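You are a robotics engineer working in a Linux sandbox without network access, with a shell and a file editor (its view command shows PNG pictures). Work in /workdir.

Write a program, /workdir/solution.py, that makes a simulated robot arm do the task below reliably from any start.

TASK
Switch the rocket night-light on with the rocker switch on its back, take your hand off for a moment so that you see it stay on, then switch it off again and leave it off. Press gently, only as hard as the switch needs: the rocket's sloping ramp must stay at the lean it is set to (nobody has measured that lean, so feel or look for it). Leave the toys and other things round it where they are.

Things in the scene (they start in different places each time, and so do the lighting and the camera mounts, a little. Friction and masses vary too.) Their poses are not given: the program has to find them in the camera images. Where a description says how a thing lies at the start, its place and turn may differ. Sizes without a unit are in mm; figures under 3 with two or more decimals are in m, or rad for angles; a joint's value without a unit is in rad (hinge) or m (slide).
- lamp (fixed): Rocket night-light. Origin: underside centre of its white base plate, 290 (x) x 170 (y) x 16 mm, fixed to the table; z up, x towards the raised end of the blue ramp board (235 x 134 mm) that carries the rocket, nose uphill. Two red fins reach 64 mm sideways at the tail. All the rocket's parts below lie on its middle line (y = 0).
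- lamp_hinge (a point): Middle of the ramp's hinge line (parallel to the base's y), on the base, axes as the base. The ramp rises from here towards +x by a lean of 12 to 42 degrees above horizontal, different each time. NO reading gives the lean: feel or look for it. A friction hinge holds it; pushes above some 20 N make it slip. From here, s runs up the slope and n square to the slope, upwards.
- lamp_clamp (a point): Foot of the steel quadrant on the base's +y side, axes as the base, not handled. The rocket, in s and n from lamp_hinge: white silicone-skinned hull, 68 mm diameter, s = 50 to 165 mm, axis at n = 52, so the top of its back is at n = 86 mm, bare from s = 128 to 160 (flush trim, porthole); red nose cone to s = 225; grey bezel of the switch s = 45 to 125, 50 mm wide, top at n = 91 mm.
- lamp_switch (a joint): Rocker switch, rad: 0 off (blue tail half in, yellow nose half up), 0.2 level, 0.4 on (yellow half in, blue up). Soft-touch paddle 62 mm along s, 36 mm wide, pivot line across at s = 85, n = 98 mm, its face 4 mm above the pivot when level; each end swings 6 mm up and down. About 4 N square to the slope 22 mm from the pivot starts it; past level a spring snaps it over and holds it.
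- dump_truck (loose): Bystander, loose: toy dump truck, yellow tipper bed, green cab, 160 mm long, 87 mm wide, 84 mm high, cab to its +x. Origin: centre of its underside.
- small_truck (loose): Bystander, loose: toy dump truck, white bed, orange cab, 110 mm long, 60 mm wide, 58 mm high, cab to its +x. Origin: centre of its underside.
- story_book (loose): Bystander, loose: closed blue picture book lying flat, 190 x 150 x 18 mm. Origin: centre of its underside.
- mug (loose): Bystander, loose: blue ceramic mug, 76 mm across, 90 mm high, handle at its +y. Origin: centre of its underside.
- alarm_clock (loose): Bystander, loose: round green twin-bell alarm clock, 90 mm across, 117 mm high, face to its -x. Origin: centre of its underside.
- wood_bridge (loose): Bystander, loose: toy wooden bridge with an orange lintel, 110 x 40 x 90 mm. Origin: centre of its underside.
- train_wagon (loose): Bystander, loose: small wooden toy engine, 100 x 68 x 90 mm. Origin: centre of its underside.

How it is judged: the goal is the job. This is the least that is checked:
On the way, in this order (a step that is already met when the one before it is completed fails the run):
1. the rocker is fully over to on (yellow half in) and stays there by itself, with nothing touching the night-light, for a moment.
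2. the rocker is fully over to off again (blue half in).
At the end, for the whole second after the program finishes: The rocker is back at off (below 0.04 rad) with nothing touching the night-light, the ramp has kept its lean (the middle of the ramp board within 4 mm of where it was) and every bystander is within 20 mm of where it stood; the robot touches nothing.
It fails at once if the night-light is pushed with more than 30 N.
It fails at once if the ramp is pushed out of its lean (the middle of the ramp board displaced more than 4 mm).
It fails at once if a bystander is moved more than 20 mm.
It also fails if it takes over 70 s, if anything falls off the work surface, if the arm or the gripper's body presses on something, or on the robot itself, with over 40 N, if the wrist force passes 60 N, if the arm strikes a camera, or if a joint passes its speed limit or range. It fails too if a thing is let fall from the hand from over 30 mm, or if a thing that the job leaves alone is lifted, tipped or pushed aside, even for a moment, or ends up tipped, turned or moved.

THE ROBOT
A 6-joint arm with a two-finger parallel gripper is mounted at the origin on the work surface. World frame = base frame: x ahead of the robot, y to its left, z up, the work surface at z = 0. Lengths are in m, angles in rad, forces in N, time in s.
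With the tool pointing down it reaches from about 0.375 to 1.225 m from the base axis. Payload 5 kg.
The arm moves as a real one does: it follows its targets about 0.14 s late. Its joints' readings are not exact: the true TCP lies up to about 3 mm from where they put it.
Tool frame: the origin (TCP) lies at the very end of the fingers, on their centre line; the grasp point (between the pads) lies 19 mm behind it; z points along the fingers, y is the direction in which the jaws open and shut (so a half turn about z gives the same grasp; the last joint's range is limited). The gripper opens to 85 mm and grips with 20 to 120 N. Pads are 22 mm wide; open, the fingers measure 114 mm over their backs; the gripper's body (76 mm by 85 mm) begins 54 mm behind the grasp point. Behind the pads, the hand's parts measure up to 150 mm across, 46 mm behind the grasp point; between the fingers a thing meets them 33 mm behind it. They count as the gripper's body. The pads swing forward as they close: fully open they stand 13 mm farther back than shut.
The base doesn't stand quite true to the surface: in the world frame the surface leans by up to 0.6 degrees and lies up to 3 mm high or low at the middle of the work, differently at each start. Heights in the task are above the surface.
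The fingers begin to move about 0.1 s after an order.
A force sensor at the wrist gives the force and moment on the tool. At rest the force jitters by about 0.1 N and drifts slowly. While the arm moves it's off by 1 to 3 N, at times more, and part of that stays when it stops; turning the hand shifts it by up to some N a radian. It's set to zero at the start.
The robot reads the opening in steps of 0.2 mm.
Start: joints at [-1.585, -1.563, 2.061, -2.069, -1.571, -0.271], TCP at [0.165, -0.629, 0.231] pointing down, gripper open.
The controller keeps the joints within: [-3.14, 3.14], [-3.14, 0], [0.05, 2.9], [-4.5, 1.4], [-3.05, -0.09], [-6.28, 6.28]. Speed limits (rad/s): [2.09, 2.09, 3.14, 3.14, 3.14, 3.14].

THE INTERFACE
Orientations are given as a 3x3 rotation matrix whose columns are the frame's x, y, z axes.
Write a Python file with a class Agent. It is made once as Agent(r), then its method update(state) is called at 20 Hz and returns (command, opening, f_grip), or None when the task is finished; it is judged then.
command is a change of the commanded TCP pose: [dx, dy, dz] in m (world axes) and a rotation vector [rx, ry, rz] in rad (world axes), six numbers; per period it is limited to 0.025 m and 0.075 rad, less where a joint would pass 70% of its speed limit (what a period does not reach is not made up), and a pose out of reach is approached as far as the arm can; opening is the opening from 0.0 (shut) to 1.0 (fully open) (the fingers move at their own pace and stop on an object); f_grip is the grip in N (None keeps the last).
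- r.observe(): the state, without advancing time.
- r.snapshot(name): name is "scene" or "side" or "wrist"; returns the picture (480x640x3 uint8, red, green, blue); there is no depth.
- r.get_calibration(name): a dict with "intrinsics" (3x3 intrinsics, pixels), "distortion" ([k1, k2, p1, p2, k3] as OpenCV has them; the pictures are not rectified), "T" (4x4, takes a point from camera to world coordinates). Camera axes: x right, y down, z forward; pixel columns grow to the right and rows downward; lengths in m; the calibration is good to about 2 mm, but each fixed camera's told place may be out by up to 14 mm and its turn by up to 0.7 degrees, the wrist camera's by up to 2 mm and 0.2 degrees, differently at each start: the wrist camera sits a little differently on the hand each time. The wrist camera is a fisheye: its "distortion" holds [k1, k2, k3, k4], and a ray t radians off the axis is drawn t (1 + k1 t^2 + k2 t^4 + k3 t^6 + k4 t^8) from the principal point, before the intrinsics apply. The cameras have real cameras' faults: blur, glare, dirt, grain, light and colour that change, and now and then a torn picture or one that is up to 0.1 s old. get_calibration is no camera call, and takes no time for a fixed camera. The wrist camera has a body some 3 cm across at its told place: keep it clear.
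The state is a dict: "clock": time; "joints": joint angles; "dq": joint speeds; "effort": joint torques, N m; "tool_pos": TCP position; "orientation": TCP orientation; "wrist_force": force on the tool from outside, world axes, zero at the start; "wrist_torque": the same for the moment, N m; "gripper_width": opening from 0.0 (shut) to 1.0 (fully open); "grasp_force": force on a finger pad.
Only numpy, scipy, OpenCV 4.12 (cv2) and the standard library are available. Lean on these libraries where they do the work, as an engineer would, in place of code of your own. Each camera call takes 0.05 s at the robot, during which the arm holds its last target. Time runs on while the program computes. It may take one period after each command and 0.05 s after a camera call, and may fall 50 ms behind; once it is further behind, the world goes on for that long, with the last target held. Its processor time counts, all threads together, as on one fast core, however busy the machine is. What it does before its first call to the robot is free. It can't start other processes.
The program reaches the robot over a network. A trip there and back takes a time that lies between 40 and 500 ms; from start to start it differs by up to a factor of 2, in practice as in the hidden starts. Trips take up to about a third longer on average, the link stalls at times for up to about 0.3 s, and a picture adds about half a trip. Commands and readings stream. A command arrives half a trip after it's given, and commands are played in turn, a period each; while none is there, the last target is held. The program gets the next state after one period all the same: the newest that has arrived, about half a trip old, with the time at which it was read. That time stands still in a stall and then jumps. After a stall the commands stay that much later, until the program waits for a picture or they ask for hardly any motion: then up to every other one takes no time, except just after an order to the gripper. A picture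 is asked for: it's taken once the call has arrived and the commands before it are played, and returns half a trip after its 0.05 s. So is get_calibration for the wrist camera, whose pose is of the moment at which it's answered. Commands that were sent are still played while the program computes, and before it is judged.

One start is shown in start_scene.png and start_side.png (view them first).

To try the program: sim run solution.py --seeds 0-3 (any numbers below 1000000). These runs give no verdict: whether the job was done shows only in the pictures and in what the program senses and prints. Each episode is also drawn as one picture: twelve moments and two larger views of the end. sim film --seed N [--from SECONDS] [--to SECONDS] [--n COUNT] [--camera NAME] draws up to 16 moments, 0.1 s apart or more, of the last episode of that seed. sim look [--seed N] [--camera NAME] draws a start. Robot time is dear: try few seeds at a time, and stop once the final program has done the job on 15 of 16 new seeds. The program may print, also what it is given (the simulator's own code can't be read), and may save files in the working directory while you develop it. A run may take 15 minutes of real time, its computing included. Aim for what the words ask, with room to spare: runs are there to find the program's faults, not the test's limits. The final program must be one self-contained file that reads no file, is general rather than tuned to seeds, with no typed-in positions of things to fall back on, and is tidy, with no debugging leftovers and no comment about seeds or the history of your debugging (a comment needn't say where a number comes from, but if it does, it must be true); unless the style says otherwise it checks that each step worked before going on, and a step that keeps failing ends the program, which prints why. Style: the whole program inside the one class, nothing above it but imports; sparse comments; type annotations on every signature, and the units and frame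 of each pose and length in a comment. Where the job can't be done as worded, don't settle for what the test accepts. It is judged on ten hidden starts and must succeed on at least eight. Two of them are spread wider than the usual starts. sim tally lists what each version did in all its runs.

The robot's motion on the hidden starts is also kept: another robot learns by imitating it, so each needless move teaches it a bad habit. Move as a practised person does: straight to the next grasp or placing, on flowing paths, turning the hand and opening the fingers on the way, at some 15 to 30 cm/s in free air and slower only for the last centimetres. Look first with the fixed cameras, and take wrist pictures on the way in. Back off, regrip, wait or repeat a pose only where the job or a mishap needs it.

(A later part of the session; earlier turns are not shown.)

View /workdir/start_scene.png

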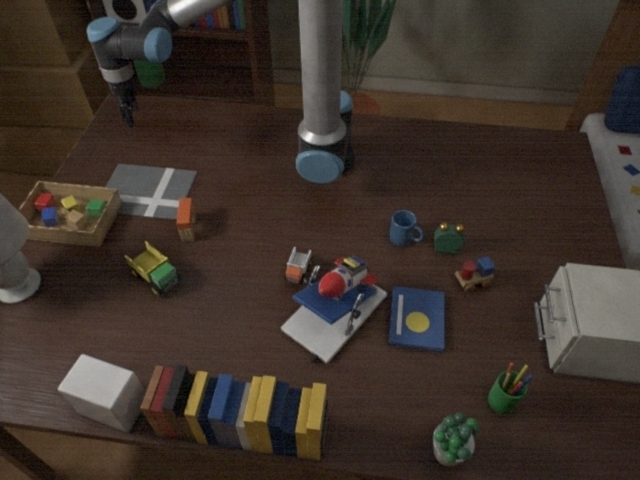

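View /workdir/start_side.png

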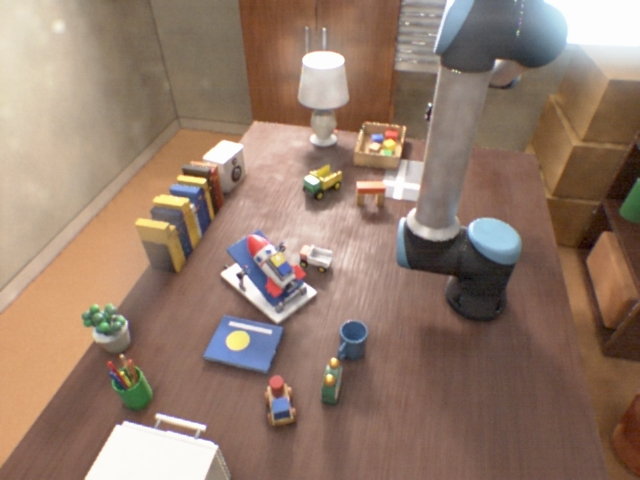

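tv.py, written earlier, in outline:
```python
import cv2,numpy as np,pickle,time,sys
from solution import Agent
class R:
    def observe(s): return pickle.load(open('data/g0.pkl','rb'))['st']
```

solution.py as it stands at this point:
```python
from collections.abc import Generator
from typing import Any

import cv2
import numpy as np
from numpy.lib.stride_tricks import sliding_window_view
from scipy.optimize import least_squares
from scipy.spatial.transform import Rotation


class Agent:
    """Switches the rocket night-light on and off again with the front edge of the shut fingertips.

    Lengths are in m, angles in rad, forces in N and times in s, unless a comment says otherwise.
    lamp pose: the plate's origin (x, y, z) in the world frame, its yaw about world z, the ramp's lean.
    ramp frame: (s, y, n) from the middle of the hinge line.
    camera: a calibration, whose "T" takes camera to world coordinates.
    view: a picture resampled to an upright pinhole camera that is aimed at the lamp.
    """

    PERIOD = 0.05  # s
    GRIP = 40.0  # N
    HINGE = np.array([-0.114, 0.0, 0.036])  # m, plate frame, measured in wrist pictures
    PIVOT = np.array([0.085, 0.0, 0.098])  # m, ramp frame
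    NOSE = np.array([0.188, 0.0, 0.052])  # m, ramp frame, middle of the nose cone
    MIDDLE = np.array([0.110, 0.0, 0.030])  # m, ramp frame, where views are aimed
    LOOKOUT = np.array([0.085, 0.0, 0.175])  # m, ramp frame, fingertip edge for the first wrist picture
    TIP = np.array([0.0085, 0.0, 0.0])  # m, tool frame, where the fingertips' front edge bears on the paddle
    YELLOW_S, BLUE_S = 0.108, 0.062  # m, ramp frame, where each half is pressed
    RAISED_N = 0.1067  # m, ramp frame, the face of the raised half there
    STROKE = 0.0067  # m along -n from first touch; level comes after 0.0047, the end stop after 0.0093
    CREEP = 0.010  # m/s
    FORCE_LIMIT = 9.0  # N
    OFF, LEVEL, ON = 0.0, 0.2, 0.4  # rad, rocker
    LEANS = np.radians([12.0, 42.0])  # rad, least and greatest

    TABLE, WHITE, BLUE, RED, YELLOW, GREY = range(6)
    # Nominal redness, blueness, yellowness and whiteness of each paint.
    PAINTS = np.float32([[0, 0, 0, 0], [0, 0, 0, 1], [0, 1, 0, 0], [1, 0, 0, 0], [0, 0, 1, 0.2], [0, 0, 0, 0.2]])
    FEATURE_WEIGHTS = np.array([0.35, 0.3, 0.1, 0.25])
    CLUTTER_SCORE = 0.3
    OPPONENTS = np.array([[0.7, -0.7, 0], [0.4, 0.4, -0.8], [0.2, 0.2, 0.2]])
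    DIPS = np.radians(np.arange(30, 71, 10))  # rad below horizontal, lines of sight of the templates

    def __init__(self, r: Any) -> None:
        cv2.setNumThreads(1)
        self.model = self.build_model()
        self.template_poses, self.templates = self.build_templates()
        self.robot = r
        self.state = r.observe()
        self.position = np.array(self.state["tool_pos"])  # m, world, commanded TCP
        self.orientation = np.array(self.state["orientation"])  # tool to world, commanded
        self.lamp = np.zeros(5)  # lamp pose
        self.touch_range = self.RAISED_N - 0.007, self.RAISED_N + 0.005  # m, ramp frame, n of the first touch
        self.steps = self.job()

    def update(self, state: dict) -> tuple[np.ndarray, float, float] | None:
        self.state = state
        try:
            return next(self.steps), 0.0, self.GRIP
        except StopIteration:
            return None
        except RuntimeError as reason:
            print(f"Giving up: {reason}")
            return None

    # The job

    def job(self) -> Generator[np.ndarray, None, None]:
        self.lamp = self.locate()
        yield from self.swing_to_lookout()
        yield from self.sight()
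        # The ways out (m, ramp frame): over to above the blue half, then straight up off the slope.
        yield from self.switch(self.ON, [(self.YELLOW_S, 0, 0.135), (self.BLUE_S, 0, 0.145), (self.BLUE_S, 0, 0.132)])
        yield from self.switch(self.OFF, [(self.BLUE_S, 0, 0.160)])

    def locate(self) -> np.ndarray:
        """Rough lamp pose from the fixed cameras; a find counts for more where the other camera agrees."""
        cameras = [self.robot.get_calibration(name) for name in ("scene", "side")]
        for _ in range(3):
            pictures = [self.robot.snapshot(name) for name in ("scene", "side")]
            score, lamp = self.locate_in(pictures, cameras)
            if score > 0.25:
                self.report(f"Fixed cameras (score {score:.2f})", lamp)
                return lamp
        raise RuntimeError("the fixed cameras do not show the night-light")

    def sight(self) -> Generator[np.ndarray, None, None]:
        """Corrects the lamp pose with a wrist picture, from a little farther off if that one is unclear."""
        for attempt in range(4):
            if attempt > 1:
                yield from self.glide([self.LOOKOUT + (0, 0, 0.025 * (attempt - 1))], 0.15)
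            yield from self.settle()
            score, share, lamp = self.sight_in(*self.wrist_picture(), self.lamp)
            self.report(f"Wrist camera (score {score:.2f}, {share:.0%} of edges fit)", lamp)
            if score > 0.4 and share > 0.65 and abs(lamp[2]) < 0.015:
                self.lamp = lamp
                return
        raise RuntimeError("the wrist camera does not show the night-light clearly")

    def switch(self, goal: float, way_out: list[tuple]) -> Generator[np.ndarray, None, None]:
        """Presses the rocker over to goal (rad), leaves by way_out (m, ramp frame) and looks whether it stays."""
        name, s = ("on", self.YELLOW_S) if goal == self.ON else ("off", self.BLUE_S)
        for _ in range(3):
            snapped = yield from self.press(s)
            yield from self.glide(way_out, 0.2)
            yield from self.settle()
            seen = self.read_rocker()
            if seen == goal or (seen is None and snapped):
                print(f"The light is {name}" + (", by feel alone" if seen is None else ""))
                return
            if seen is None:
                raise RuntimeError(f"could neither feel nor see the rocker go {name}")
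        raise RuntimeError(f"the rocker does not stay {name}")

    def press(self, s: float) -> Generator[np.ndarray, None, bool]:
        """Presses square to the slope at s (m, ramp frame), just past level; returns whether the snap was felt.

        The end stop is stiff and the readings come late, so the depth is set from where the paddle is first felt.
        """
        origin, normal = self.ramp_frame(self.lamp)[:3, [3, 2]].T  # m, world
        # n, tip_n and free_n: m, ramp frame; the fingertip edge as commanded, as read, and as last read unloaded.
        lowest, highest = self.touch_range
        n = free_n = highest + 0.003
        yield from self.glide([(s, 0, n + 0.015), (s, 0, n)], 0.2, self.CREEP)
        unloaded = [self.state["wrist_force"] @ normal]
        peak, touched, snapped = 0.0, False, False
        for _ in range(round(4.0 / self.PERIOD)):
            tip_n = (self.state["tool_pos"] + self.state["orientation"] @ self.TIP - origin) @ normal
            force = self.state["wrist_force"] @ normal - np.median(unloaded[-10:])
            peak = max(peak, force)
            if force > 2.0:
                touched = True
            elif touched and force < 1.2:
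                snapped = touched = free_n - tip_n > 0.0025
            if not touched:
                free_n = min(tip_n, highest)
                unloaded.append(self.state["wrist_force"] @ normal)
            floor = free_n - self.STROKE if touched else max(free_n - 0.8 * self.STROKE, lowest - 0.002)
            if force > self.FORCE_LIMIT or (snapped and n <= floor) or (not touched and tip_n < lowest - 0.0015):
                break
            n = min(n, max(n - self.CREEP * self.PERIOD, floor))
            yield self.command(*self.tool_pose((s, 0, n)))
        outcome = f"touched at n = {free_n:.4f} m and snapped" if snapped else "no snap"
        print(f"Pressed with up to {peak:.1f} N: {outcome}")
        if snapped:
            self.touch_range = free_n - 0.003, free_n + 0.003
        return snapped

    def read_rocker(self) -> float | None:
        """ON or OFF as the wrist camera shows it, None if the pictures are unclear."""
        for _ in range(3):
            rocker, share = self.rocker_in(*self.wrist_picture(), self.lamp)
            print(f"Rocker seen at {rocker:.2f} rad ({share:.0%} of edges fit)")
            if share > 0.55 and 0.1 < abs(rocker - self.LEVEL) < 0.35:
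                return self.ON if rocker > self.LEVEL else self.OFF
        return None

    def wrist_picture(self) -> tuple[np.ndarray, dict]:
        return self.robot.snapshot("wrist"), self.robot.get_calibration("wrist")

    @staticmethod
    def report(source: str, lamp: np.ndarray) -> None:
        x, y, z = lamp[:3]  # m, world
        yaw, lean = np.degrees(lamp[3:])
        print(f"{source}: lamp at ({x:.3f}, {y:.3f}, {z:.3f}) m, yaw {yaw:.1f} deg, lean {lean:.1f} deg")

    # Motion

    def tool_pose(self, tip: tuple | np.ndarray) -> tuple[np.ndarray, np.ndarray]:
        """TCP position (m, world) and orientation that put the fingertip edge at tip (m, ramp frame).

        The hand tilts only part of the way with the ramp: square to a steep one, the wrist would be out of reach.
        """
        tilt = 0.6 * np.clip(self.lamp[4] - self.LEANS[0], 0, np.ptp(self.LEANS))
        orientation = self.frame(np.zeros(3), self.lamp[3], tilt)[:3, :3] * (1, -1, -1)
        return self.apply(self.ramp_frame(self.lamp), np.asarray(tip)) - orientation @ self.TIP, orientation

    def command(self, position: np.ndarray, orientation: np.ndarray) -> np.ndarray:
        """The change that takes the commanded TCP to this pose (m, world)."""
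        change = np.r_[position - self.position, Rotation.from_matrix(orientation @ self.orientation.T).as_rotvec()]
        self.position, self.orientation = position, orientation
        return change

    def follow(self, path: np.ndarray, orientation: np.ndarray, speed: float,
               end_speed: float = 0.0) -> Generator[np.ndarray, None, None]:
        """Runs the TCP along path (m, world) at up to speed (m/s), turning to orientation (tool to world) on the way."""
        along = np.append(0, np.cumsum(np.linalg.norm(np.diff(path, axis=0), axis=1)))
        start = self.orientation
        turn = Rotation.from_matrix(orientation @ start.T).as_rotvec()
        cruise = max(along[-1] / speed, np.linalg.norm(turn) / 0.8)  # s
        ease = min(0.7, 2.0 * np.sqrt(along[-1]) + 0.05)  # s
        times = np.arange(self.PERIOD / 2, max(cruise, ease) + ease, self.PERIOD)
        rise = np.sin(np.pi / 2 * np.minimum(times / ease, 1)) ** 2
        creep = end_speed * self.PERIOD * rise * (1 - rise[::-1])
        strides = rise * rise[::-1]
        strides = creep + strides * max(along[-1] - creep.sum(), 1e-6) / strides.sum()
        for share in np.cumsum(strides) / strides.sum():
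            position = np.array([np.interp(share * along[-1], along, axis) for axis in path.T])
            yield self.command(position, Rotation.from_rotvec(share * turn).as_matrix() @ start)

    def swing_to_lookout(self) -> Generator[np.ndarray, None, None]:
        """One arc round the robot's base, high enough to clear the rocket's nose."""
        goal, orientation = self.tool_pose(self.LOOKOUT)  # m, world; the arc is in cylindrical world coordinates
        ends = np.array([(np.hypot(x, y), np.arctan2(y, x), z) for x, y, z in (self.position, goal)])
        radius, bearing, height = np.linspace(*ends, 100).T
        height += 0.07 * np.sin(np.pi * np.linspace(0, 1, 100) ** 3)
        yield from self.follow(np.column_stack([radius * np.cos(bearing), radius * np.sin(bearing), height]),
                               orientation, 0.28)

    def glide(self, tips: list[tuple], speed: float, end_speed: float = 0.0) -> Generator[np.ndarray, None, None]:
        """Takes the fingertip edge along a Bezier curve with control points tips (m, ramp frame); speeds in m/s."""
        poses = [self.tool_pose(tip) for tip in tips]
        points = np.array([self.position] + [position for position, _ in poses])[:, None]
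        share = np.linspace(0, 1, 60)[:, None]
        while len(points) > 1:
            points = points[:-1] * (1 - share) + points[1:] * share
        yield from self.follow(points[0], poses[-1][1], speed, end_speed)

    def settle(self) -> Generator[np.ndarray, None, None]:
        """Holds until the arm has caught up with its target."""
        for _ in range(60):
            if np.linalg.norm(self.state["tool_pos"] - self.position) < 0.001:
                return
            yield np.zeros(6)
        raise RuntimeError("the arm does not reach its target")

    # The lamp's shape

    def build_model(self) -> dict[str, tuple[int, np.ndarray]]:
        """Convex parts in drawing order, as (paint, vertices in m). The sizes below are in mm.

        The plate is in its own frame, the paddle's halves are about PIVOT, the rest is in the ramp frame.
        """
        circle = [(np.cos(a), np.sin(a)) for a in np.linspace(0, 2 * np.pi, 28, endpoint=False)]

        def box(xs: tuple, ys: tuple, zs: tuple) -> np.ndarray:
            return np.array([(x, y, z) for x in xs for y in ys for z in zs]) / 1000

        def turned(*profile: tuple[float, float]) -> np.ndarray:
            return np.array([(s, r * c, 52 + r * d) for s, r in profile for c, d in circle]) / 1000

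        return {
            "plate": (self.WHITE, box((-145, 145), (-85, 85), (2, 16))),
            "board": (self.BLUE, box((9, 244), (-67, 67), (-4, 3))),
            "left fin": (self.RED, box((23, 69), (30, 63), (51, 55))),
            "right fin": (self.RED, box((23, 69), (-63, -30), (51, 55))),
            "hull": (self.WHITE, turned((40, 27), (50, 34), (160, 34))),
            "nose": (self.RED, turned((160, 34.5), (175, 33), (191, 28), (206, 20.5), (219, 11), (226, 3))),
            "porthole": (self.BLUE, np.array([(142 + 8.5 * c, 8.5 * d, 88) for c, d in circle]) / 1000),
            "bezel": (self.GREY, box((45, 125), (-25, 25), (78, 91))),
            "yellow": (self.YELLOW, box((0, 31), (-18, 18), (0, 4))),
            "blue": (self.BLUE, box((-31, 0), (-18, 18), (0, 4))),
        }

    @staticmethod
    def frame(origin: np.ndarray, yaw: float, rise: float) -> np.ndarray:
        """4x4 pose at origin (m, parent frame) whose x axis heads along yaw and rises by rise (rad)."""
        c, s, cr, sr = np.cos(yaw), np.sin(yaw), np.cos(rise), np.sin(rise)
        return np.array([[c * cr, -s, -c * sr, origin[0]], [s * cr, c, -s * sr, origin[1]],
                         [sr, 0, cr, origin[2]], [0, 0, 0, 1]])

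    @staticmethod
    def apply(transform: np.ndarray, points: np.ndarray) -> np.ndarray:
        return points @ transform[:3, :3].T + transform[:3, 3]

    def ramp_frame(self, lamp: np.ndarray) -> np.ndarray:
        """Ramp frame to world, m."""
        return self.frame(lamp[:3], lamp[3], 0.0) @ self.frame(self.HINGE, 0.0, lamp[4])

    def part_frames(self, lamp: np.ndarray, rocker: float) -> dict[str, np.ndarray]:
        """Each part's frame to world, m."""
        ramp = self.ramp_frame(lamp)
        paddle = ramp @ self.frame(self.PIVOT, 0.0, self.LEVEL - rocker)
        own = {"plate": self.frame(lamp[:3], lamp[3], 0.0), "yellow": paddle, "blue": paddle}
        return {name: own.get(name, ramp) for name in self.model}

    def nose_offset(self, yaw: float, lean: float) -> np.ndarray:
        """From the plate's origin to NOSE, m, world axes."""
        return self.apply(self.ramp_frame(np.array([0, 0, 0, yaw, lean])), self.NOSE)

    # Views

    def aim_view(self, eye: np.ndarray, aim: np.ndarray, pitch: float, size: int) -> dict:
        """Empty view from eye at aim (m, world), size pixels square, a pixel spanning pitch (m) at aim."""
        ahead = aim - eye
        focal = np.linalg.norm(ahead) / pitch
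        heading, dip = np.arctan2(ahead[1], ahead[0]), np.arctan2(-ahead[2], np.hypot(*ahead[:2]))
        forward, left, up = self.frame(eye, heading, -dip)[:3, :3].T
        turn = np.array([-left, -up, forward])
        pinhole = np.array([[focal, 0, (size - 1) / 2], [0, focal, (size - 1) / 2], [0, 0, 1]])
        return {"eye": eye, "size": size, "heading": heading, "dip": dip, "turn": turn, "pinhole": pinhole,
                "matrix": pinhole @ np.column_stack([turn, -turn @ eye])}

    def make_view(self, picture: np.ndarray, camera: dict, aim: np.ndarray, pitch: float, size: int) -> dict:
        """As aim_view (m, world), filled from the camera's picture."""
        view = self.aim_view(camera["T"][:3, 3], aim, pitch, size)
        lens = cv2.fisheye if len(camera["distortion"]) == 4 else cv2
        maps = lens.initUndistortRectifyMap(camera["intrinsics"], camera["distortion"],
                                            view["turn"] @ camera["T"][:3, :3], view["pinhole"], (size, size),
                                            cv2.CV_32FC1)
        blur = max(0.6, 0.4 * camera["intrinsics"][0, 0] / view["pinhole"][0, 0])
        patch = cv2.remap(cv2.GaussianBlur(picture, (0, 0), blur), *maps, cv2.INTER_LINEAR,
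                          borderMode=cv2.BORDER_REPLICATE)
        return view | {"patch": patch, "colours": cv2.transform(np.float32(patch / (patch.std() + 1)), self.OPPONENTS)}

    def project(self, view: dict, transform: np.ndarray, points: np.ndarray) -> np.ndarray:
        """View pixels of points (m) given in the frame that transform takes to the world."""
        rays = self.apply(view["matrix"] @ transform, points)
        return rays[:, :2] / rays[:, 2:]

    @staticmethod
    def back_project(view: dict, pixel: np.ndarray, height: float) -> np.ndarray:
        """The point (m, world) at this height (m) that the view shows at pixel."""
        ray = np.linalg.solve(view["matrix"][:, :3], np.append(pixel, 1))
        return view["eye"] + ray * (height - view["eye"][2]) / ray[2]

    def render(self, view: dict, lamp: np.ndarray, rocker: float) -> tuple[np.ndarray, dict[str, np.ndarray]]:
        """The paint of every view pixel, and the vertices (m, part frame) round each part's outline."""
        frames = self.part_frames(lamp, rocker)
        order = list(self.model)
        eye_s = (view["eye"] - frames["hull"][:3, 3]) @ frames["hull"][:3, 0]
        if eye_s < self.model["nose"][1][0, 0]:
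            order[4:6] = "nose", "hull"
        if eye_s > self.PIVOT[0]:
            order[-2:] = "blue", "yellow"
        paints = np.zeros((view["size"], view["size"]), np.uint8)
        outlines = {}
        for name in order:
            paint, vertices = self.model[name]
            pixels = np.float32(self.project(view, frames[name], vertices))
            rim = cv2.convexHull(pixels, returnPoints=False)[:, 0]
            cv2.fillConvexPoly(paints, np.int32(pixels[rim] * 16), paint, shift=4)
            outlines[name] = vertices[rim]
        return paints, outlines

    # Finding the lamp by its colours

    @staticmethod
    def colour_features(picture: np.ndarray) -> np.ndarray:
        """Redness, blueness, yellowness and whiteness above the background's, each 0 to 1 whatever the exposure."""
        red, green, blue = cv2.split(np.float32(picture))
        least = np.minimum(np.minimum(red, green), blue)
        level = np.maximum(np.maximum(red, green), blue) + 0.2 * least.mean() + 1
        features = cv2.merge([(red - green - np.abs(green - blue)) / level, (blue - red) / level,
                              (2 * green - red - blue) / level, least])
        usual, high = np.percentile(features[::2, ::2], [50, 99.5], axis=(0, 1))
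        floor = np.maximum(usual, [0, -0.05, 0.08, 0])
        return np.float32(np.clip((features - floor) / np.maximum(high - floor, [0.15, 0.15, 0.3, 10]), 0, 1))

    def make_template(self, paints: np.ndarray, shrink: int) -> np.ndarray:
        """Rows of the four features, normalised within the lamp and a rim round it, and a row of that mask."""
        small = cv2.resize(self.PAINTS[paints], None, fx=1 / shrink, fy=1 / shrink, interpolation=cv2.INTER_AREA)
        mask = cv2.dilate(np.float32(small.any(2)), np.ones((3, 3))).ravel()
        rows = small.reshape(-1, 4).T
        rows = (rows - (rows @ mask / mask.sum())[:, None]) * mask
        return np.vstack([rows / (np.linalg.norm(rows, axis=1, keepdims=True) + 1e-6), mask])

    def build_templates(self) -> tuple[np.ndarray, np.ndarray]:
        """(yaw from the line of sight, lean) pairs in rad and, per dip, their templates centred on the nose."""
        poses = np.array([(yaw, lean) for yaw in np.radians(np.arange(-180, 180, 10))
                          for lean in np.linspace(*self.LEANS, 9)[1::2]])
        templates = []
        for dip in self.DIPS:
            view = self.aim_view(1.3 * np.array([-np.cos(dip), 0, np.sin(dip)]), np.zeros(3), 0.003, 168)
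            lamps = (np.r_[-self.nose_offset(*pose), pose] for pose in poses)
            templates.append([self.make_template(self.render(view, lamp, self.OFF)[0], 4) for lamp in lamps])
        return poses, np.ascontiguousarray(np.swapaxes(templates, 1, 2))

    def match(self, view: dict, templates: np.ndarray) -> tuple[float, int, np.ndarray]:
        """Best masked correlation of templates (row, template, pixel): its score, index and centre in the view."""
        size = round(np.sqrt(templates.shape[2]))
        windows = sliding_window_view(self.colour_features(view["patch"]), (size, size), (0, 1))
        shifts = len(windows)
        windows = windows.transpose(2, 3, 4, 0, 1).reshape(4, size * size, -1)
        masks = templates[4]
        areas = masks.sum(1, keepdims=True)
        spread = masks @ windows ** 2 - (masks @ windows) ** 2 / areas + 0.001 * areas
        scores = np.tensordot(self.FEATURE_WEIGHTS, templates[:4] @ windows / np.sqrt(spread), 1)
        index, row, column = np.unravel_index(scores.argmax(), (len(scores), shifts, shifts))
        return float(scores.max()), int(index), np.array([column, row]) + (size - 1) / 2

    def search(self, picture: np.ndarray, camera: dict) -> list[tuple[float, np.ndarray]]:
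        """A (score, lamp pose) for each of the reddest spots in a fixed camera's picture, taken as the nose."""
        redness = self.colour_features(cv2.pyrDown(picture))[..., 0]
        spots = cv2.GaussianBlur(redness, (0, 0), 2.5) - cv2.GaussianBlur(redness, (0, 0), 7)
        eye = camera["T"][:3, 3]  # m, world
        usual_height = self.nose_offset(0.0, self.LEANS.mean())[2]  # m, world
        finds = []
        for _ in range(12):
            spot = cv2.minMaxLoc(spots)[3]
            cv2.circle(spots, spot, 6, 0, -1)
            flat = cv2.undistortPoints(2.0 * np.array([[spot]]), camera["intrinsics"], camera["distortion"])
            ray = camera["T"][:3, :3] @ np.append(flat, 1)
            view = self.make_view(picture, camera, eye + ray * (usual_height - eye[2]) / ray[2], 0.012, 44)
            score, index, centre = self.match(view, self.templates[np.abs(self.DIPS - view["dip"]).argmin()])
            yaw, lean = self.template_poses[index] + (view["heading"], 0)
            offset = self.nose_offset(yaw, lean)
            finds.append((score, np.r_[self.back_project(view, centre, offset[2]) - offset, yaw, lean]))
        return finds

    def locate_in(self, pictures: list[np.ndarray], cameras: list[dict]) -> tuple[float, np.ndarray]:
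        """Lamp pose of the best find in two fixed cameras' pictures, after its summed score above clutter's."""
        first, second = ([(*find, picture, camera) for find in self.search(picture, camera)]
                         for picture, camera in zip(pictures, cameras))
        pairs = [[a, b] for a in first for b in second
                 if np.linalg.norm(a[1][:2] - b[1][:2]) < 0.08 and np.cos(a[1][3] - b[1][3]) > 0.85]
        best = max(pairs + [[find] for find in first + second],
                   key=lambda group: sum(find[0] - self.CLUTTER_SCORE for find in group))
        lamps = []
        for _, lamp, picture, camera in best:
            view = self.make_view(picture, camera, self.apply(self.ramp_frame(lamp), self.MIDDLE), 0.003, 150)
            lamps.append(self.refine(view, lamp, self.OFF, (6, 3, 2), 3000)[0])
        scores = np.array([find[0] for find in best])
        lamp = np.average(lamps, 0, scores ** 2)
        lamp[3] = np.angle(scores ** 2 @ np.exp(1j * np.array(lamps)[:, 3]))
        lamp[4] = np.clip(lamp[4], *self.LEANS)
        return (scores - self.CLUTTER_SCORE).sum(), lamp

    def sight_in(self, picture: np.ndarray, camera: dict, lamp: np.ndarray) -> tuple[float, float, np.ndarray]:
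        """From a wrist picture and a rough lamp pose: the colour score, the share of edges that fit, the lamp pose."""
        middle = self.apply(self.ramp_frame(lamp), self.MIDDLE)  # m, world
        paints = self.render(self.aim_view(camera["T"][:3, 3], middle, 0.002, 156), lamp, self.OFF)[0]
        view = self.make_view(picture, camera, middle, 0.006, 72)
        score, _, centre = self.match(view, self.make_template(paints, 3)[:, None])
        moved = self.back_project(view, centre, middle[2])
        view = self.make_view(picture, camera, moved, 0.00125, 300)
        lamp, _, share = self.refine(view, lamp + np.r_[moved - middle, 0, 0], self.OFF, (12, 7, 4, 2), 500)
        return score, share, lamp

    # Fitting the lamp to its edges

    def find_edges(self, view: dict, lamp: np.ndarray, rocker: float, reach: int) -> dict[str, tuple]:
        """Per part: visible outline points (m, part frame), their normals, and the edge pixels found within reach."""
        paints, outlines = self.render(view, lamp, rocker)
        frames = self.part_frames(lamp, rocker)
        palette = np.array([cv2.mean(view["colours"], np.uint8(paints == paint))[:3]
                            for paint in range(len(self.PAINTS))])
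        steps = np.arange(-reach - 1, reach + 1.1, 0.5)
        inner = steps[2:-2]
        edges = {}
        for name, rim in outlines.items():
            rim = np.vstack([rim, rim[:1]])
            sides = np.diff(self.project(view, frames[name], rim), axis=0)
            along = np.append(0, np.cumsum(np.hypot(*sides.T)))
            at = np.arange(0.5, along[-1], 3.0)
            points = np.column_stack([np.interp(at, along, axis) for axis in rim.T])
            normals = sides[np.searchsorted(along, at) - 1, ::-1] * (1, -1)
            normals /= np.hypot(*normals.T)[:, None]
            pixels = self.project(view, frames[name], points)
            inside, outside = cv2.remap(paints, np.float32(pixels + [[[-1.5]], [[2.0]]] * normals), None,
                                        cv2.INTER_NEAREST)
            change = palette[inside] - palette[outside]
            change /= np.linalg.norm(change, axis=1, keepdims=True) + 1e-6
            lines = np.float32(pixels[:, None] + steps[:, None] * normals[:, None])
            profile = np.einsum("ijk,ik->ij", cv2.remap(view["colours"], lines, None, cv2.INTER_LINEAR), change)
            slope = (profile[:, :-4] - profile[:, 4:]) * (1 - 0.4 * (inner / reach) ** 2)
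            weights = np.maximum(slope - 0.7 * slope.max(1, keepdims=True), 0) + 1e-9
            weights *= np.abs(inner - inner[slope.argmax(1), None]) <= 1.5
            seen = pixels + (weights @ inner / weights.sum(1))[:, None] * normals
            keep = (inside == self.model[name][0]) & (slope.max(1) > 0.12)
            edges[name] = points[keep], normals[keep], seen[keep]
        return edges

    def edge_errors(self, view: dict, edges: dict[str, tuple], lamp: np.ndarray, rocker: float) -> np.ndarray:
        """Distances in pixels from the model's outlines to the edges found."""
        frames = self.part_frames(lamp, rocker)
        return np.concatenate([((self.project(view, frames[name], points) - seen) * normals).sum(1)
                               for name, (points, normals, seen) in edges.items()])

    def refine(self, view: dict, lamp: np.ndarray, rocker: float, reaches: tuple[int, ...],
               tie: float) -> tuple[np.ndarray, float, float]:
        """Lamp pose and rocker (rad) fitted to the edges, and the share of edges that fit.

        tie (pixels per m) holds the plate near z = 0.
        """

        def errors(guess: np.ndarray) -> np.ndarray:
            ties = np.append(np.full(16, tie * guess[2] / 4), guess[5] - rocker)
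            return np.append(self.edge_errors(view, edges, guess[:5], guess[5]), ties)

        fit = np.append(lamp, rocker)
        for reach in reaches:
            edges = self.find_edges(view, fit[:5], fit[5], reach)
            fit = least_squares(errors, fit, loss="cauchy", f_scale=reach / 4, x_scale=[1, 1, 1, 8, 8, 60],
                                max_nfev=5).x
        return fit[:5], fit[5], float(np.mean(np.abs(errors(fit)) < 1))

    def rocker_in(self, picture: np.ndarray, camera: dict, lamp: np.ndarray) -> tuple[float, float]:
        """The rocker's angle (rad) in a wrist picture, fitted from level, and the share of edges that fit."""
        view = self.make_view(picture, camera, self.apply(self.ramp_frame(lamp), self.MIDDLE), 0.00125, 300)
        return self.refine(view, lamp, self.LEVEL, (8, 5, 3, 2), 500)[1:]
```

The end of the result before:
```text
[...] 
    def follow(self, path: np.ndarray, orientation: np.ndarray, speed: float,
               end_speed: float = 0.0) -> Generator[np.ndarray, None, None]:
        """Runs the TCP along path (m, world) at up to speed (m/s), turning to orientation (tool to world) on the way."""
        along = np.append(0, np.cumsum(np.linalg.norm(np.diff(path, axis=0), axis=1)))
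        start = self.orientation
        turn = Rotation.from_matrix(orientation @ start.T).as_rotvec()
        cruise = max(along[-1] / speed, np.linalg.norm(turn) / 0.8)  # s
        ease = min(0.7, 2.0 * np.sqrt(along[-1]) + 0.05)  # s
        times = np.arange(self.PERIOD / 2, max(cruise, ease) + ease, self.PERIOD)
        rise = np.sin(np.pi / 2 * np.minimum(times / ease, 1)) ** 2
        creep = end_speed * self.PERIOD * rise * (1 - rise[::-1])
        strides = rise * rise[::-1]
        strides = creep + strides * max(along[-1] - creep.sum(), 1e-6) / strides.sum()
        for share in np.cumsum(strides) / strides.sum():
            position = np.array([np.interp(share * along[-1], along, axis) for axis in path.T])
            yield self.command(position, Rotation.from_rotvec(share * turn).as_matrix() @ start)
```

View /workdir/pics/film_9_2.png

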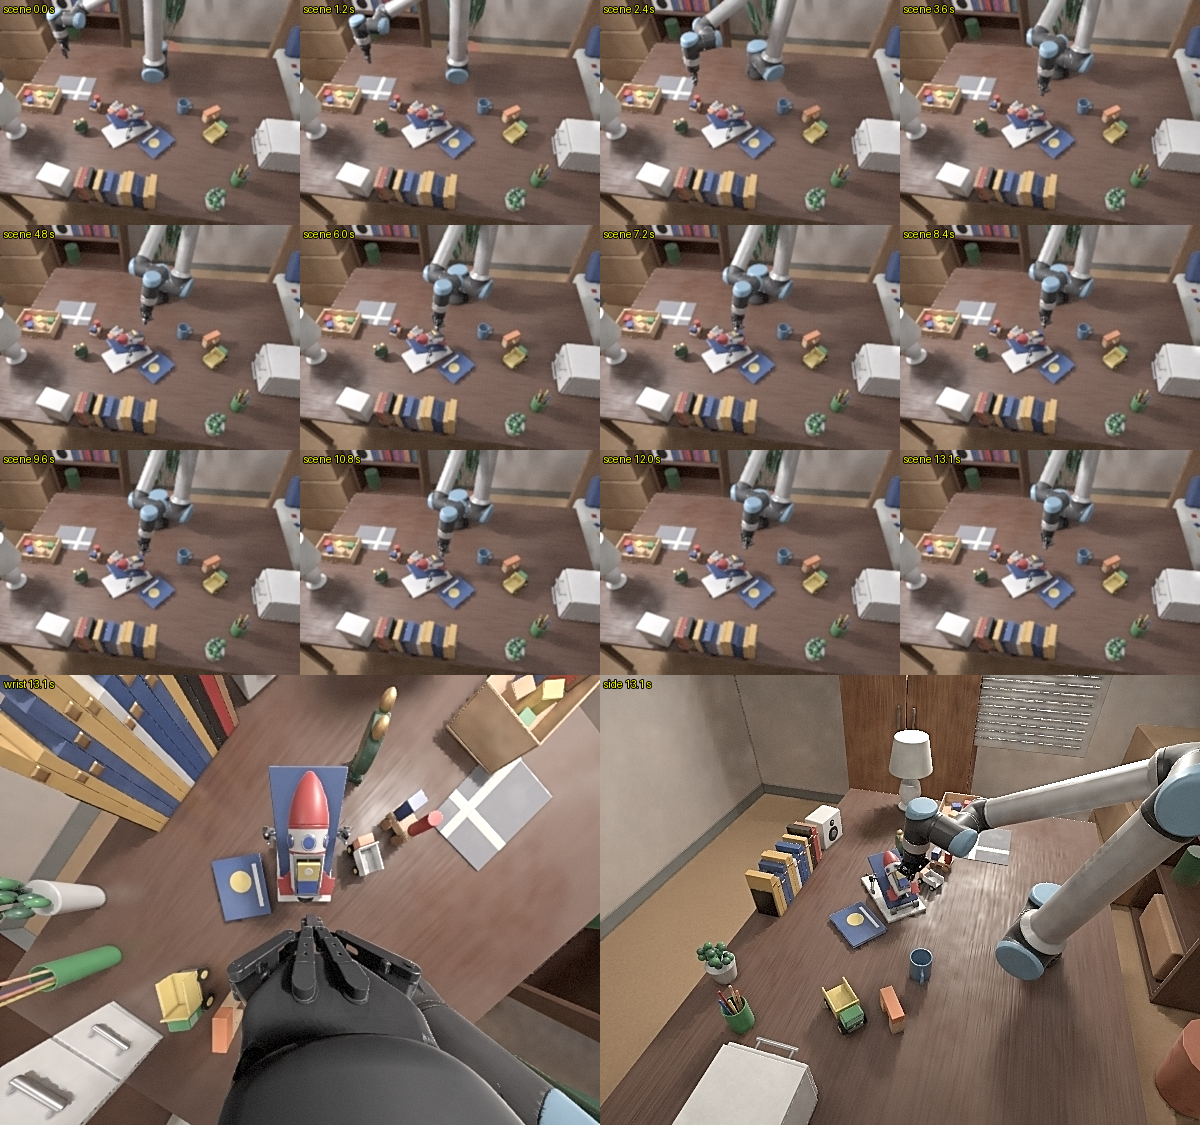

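```bash
cd /workdir; python3 - <<'E'
s=open('solution.py').read()
def rep(a,b):
    global s
    assert a in s,a
    s=s.replace(a,b)
rep("snapped = yield from self.press(s)","touch_n = yield from self.press(s)  # m, ramp frame")
rep('''            if seen == goal or (seen is None and snapped):
''','''            if seen == goal or (seen is None and touch_n is not None):
                if touch_n is not None:
                    self.touch_range = touch_n - 0.003, touch_n + 0.003
''')
rep("Generator[np.ndarray, None, bool]","Generator[np.ndarray, None, float | None]")
rep('''just past level; returns whether the snap was felt.

        The end stop is stiff and the readings come late, so the depth is set from where the paddle is first felt.
''','''just past level.

        The end stop is stiff and the readings come late, so the depth is set from where the paddle is first felt.
        Returns the n (m, ramp frame) of that touch, or None if no snap followed.
''')
rep('''        if snapped:
            self.touch_range = free_n - 0.003, free_n + 0.003
        return snapped
''','''        return free_n if snapped else None
''')
rep("free_n = min(tip_n, highest)","free_n = min(tip_n, highest + 0.002)")
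rep("share > 0.55 and","share > 0.72 and");rep("score > 0.4 and","score > 0.3 and")
rep("Runs the TCP along path (m, world) at up to speed (m/s), turning to orientation (tool to world) on the way.","Runs the TCP along path (m, world) at up to speed (m/s) while turning to orientation (tool to world).")
open('solution.py','w').write(s)
E
awk 'length>120{print FILENAME": "FNR}' solution.py; sim run solution.py --seeds 100-107
```

```text
seed 100: ran (12.97 s, 0.32 s of it while the program computed)
  peaks (forces smoothed over 0.04 s; joint_speed as a share of its limit): {'wrist_N': 5.56, 'joint_speed': 0.22}
  printed:
    Fixed cameras (score 0.92): lamp at (0.720, -0.068, -0.000) m, yaw -9.1 deg, lean 38.8 deg
    Wrist camera (score 0.78, 95% of edges fit): lamp at (0.726, -0.072, -0.001) m, yaw -7.3 deg, lean 41.4 deg
    Pressed with up to 4.2 N: touched at n = 0.1059 m and snapped
    Rocker seen at 0.43 rad (95% of edges fit)
    The light is on
    Pressed with up to 4.6 N: touched at n = 0.1066 m and snapped
    Rocker seen at 0.03 rad (92% of edges fit)
    The light is off
seed 101: ran (13.38 s, 0.24 s of it while the program computed)
  peaks (forces smoothed over 0.04 s; joint_speed as a share of its limit): {'wrist_N': 6.17, 'joint_speed': 0.22}
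  printed:
    Fixed cameras (score 0.78): lamp at (0.637, -0.047, -0.000) m, yaw -9.2 deg, lean 19.9 deg
    Wrist camera (score 0.76, 95% of edges fit): lamp at (0.636, -0.040, -0.002) m, yaw -7.7 deg, lean 21.9 deg
    Pressed with up to 4.0 N: touched at n = 0.1057 m and snapped
    Rocker seen at 0.39 rad (90% of edges fit)
    The light is on
    Pressed with up to 4.8 N: touched at n = 0.1063 m and snapped
    Rocker seen at 0.02 rad (94% of edges fit)
    The light is off
seed 102: ran (12.45 s, 0.17 s of it while the program computed)
  peaks (forces smoothed over 0.04 s; joint_speed as a share of its limit): {'wrist_N': 5.77, 'joint_speed': 0.25}
  printed:
    Fixed cameras (score 0.91): lamp at (0.566, -0.100, -0.000) m, yaw -34.9 deg, lean 31.5 deg
    Wrist camera (score 0.78, 95% of edges fit): lamp at (0.571, -0.094, -0.004) m, yaw -33.9 deg, lean 32.9 deg
    Pressed with up to 3.6 N: touched at n = 0.1086 m and snapped
    Rocker seen at 0.41 rad (95% of edges fit)
    The light is on
    Pressed with up to 5.0 N: touched at n = 0.1088 m and snapped
    Rocker seen at 0.04 rad (95% of edges fit)
    The light is off
seed 103: ran (13.46 s, 0.28 s of it while the program computed)
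  peaks (forces smoothed over 0.04 s; joint_speed as a share of its limit): {'wrist_N': 5.94, 'joint_speed': 0.22}
  printed:
    Fixed cameras (score 0.93): lamp at (0.686, 0.048, -0.000) m, yaw 12.1 deg, lean 37.1 deg
    Wrist camera (score 0.82, 90% of edges fit): lamp at (0.690, 0.048, -0.002) m, yaw 13.2 deg, lean 38.1 deg
    Pressed with up to 4.0 N: touched at n = 0.1057 m and snapped
    Rocker seen at 0.40 rad (95% of edges fit)
    The light is on
    Pressed with up to 4.6 N: touched at n = 0.1063 m and snapped
    Rocker seen at 0.03 rad (91% of edges fit)
    The light is off
seed 104: ran (13.27 s, 0.3 s of it while the program computed)
  peaks (forces smoothed over 0.04 s; joint_speed as a share of its limit): {'wrist_N': 6.11, 'joint_speed': 0.21}
  printed:
    Fixed cameras (score 0.66): lamp at (0.723, -0.006, -0.000) m, yaw -2.9 deg, lean 23.1 deg
    Wrist camera (score 0.83, 96% of edges fit): lamp at (0.723, -0.007, -0.001) m, yaw -2.3 deg, lean 23.5 deg
    Pressed with up to 4.1 N: touched at n = 0.1061 m and snapped
    Rocker seen at 0.37 rad (94% of edges fit)
    The light is on
    Pressed with up to 5.3 N: touched at n = 0.1064 m and snapped
    Rocker seen at 0.03 rad (95% of edges fit)
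    The light is off
seed 105: ran (12.39 s, 0.3 s of it while the program computed)
  peaks (forces smoothed over 0.04 s; joint_speed as a share of its limit): {'wrist_N': 5.83, 'joint_speed': 0.2}
  printed:
    Fixed cameras (score 0.77): lamp at (0.607, -0.179, 0.000) m, yaw -4.5 deg, lean 28.4 deg
    Wrist camera (score 0.73, 91% of edges fit): lamp at (0.623, -0.170, 0.003) m, yaw -3.0 deg, lean 30.0 deg
    Pressed with up to 3.9 N: touched at n = 0.1060 m and snapped
    Rocker seen at 0.45 rad (93% of edges fit)
    The light is on
    Pressed with up to 5.4 N: touched at n = 0.1063 m and snapped
    Rocker seen at 0.04 rad (91% of edges fit)
    The light is off
seed 106: ran (13.32 s, 0.23 s of it while the program computed)
  peaks (forces smoothed over 0.04 s; joint_speed as a share of its limit): {'wrist_N': 5.7, 'joint_speed': 0.22}
  printed:
    Fixed cameras (score 0.87): lamp at (0.733, -0.081, 0.000) m, yaw -10.6 deg, lean 40.9 deg
    Wrist camera (score 0.76, 93% of edges fit): lamp at (0.737, -0.072, 0.001) m, yaw -9.7 deg, lean 41.3 deg
    Pressed with up to 4.0 N: touched at n = 0.1061 m and snapped
    Rocker seen at 0.40 rad (94% of edges fit)
    The light is on
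    Pressed with up to 5.0 N: touched at n = 0.1054 m and snapped
    Rocker seen at 0.04 rad (92% of edges fit)
    The light is off
seed 107: ran (12.73 s, 0.33 s of it while the program computed)
  peaks (forces smoothed over 0.04 s; joint_speed as a share of its limit): {'wrist_N': 5.96, 'joint_speed': 0.22}
  printed:
    Fixed cameras (score 0.91): lamp at (0.671, -0.025, -0.000) m, yaw 6.6 deg, lean 25.5 deg
    Wrist camera (score 0.77, 94% of edges fit): lamp at (0.668, -0.021, -0.002) m, yaw 7.9 deg, lean 27.2 deg
    Pressed with up to 4.5 N: touched at n = 0.1074 m and snapped
    Rocker seen at 0.41 rad (94% of edges fit)
    The light is on
    Pressed with up to 5.3 N: touched at n = 0.1081 m and snapped
    Rocker seen at 0.04 rad (92% of edges fit)
    The light is off
seed 100 drawn, picture: /workdir/pics/film_17_100.png
seed 101 drawn, picture: /workdir/pics/film_17_101.png
seed 102 drawn, picture: /workdir/pics/film_17_102.png
seed 103 drawn, picture: /workdir/pics/film_17_103.png
seed 104 drawn, picture: /workdir/pics/film_17_104.png
seed 105 drawn, picture: /workdir/pics/film_17_105.png
seed 106 drawn, picture: /workdir/pics/film_17_106.png
seed 107 drawn, picture: /workdir/pics/film_17_107.png
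8 run
```

```bash
cd /workdir; sim run solution.py --seeds 108-115; sim tally
```

```text
seed 108: ran (13.12 s, 0.18 s of it while the program computed)
  peaks (forces smoothed over 0.04 s; joint_speed as a share of its limit): {'wrist_N': 5.8, 'joint_speed': 0.22}
  printed:
    Fixed cameras (score 0.88): lamp at (0.700, 0.043, 0.000) m, yaw -23.0 deg, lean 19.2 deg
    Wrist camera (score 0.83, 95% of edges fit): lamp at (0.710, 0.041, 0.002) m, yaw -21.7 deg, lean 20.2 deg
    Pressed with up to 4.3 N: touched at n = 0.1070 m and snapped
    Rocker seen at 0.37 rad (94% of edges fit)
    The light is on
    Pressed with up to 4.8 N: touched at n = 0.1083 m and snapped
    Rocker seen at 0.02 rad (93% of edges fit)
    The light is off
seed 109: ran (13.65 s, 0.26 s of it while the program computed)
  peaks (forces smoothed over 0.04 s; joint_speed as a share of its limit): {'wrist_N': 6.21, 'joint_speed': 0.24}
  printed:
    Fixed cameras (score 0.80): lamp at (0.629, 0.116, -0.000) m, yaw -12.3 deg, lean 29.0 deg
    Wrist camera (score 0.83, 95% of edges fit): lamp at (0.638, 0.095, 0.002) m, yaw -10.7 deg, lean 30.8 deg
    Pressed with up to 3.9 N: touched at n = 0.1069 m and snapped
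    Rocker seen at 0.40 rad (94% of edges fit)
    The light is on
    Pressed with up to 5.5 N: touched at n = 0.1071 m and snapped
    Rocker seen at 0.03 rad (91% of edges fit)
    The light is off
seed 110: ran (13.82 s, 0.2 s of it while the program computed)
  peaks (forces smoothed over 0.04 s; joint_speed as a share of its limit): {'wrist_N': 5.87, 'joint_speed': 0.21}
  printed:
    Fixed cameras (score 0.78): lamp at (0.715, 0.093, -0.000) m, yaw 13.6 deg, lean 18.2 deg
    Wrist camera (score 0.79, 96% of edges fit): lamp at (0.704, 0.105, 0.001) m, yaw 14.9 deg, lean 20.4 deg
    Pressed with up to 3.9 N: touched at n = 0.1052 m and snapped
    Rocker seen at 0.37 rad (93% of edges fit)
    The light is on
    Pressed with up to 5.1 N: touched at n = 0.1063 m and snapped
    Rocker seen at 0.02 rad (93% of edges fit)
    The light is off
seed 111: ran (12.5 s, 0.27 s of it while the program computed)
  peaks (forces smoothed over 0.04 s; joint_speed as a share of its limit): {'wrist_N': 5.91, 'joint_speed': 0.19}
  printed:
    Fixed cameras (score 0.95): lamp at (0.582, -0.062, -0.000) m, yaw 9.1 deg, lean 33.9 deg
    Wrist camera (score 0.78, 90% of edges fit): lamp at (0.579, -0.056, 0.002) m, yaw 11.0 deg, lean 35.3 deg
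    Pressed with up to 4.2 N: touched at n = 0.1065 m and snapped
    Rocker seen at 0.41 rad (94% of edges fit)
    The light is on
    Pressed with up to 5.1 N: touched at n = 0.1067 m and snapped
    Rocker seen at 0.04 rad (90% of edges fit)
    The light is off
seed 112: ran (13.03 s, 0.13 s of it while the program computed)
  peaks (forces smoothed over 0.04 s; joint_speed as a share of its limit): {'wrist_N': 5.78, 'joint_speed': 0.27}
  printed:
    Fixed cameras (score 0.92): lamp at (0.627, -0.019, -0.000) m, yaw -35.3 deg, lean 42.0 deg
    Wrist camera (score 0.79, 96% of edges fit): lamp at (0.624, -0.005, -0.002) m, yaw -34.4 deg, lean 42.8 deg
    Pressed with up to 3.9 N: touched at n = 0.1064 m and snapped
    Rocker seen at 0.41 rad (94% of edges fit)
    The light is on
    Pressed with up to 4.7 N: touched at n = 0.1067 m and snapped
    Rocker seen at 0.04 rad (94% of edges fit)
    The light is off
seed 113: ran (12.32 s, 0.26 s of it while the program computed)
  peaks (forces smoothed over 0.04 s; joint_speed as a share of its limit): {'wrist_N': 6.92, 'joint_speed': 0.2}
  printed:
    Fixed cameras (score 0.85): lamp at (0.584, -0.100, -0.000) m, yaw 15.0 deg, lean 24.5 deg
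    Wrist camera (score 0.79, 94% of edges fit): lamp at (0.587, -0.096, 0.001) m, yaw 15.9 deg, lean 26.1 deg
    Pressed with up to 4.3 N: touched at n = 0.1081 m and snapped
    Rocker seen at 0.36 rad (94% of edges fit)
    The light is on
    Pressed with up to 5.3 N: touched at n = 0.1074 m and snapped
    Rocker seen at 0.03 rad (92% of edges fit)
    The light is off
seed 114: ran (12.9 s, 0.29 s of it while the program computed)
  peaks (forces smoothed over 0.04 s; joint_speed as a share of its limit): {'wrist_N': 5.95, 'joint_speed': 0.23}
  printed:
    Fixed cameras (score 0.76): lamp at (0.587, -0.007, -0.000) m, yaw -5.9 deg, lean 29.1 deg
    Wrist camera (score 0.85, 95% of edges fit): lamp at (0.600, -0.015, -0.003) m, yaw -4.6 deg, lean 30.9 deg
    Pressed with up to 4.1 N: touched at n = 0.1076 m and snapped
    Rocker seen at 0.39 rad (94% of edges fit)
    The light is on
    Pressed with up to 5.0 N: touched at n = 0.1079 m and snapped
    Rocker seen at 0.03 rad (91% of edges fit)
    The light is off
seed 115: ran (12.7 s, 0.23 s of it while the program computed)
  peaks (forces smoothed over 0.04 s; joint_speed as a share of its limit): {'wrist_N': 5.98, 'joint_speed': 0.23}
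  printed:
    Fixed cameras (score 0.77): lamp at (0.612, -0.036, -0.000) m, yaw -10.2 deg, lean 14.7 deg
    Wrist camera (score 0.75, 89% of edges fit): lamp at (0.609, -0.020, -0.003) m, yaw -9.1 deg, lean 16.1 deg
    Pressed with up to 3.7 N: touched at n = 0.1085 m and snapped
    Rocker seen at 0.35 rad (89% of edges fit)
    The light is on
    Pressed with up to 5.3 N: touched at n = 0.1083 m and snapped
    Rocker seen at 0.05 rad (90% of edges fit)
    The light is off
seed 108 drawn, picture: /workdir/pics/film_25_108.png
seed 109 drawn, picture: /workdir/pics/film_25_109.png
seed 110 drawn, picture: /workdir/pics/film_25_110.png
seed 111 drawn, picture: /workdir/pics/film_25_111.png
seed 112 drawn, picture: /workdir/pics/film_25_112.png
seed 113 drawn, picture: /workdir/pics/film_25_113.png
seed 114 drawn, picture: /workdir/pics/film_25_114.png
seed 115 drawn, picture: /workdir/pics/film_25_115.png
8 run
version 1, grab.py: 2 runs, on seeds 0-1; peak wrist force 0 N, highest fall 0 mm, largest shift of a thing to be left alone 0 mm
version 2, survey.py: 1 runs, on seeds 1; peak wrist force 2 N, highest fall 0 mm, largest shift of a thing to be left alone 0 mm
version 3, dev.py: 2 runs, on seeds 5-6; peak wrist force 21 N, highest fall 0 mm, largest shift of a thing to be left alone 0 mm
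version 4, dev.py: 4 runs, on seeds 0-3; peak wrist force 6 N, highest fall 0 mm, largest shift of a thing to be left alone 0 mm
version 5, solution.py as it stands: 16 runs, on seeds 100-115; peak wrist force 7 N, highest fall 0 mm, largest shift of a thing to be left alone 0 mm
```

```bash
cd /workdir; cat > lean.py <<'E'
from tv import *
import glob
for f in sorted(glob.glob('data/[ab]_*.pkl')):
    d=pickle.load(open(f,'rb'));W=[p for n,p,_ in d['pics'] if n=='wrist'];K=[c for n,c in d['cals'] if n=='wrist']
    print(f,[round(float(np.degrees(A.sight_in(W[i],K[i],d['lamp'])[2][4])),2) for i in(0,-1)],[round(float(A.rocker_in(W[i],K[i],d['lamp'])[0]),3) for i in(0,-1)])
t=[cv2.resize(cv2.imread(f)[760:930,240:380],None,fx=1.7,fy=1.7,interpolation=cv2.INTER_CUBIC) for f in sorted(glob.glob('pics/film_*_1[01][0-9].png'))]
cv2.imwrite('pics/z.png',np.vstack([np.hstack(t[:8]),np.hstack(t[8:])]))
E
python3 lean.py
```

View /workdir/pics/z.png

```text
data/a_+650_+031.pkl [41.66, 41.54] [0.037, 0.042]
data/a_+697_+139.pkl [14.24, 13.96] [0.024, -0.006]
data/b_+586_-134.pkl [30.18, 30.23] [0.042, 0.039]
data/b_+592_-028.pkl [29.51, 29.47] [0.034, 0.026]
data/b_+662_+027.pkl [15.99, 15.91] [0.01, -0.019]
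data/b_+690_-076.pkl [36.7, 36.73] [0.027, 0.021]
```

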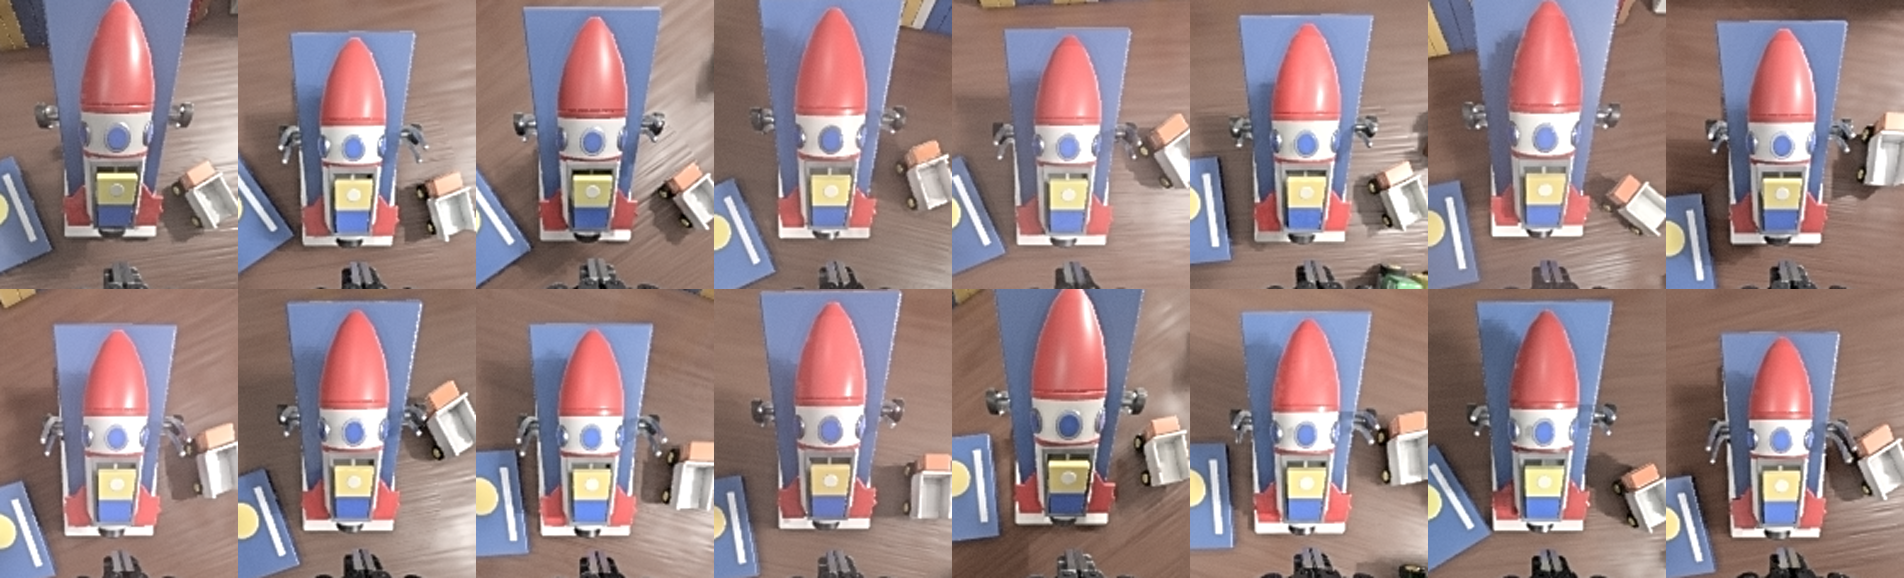

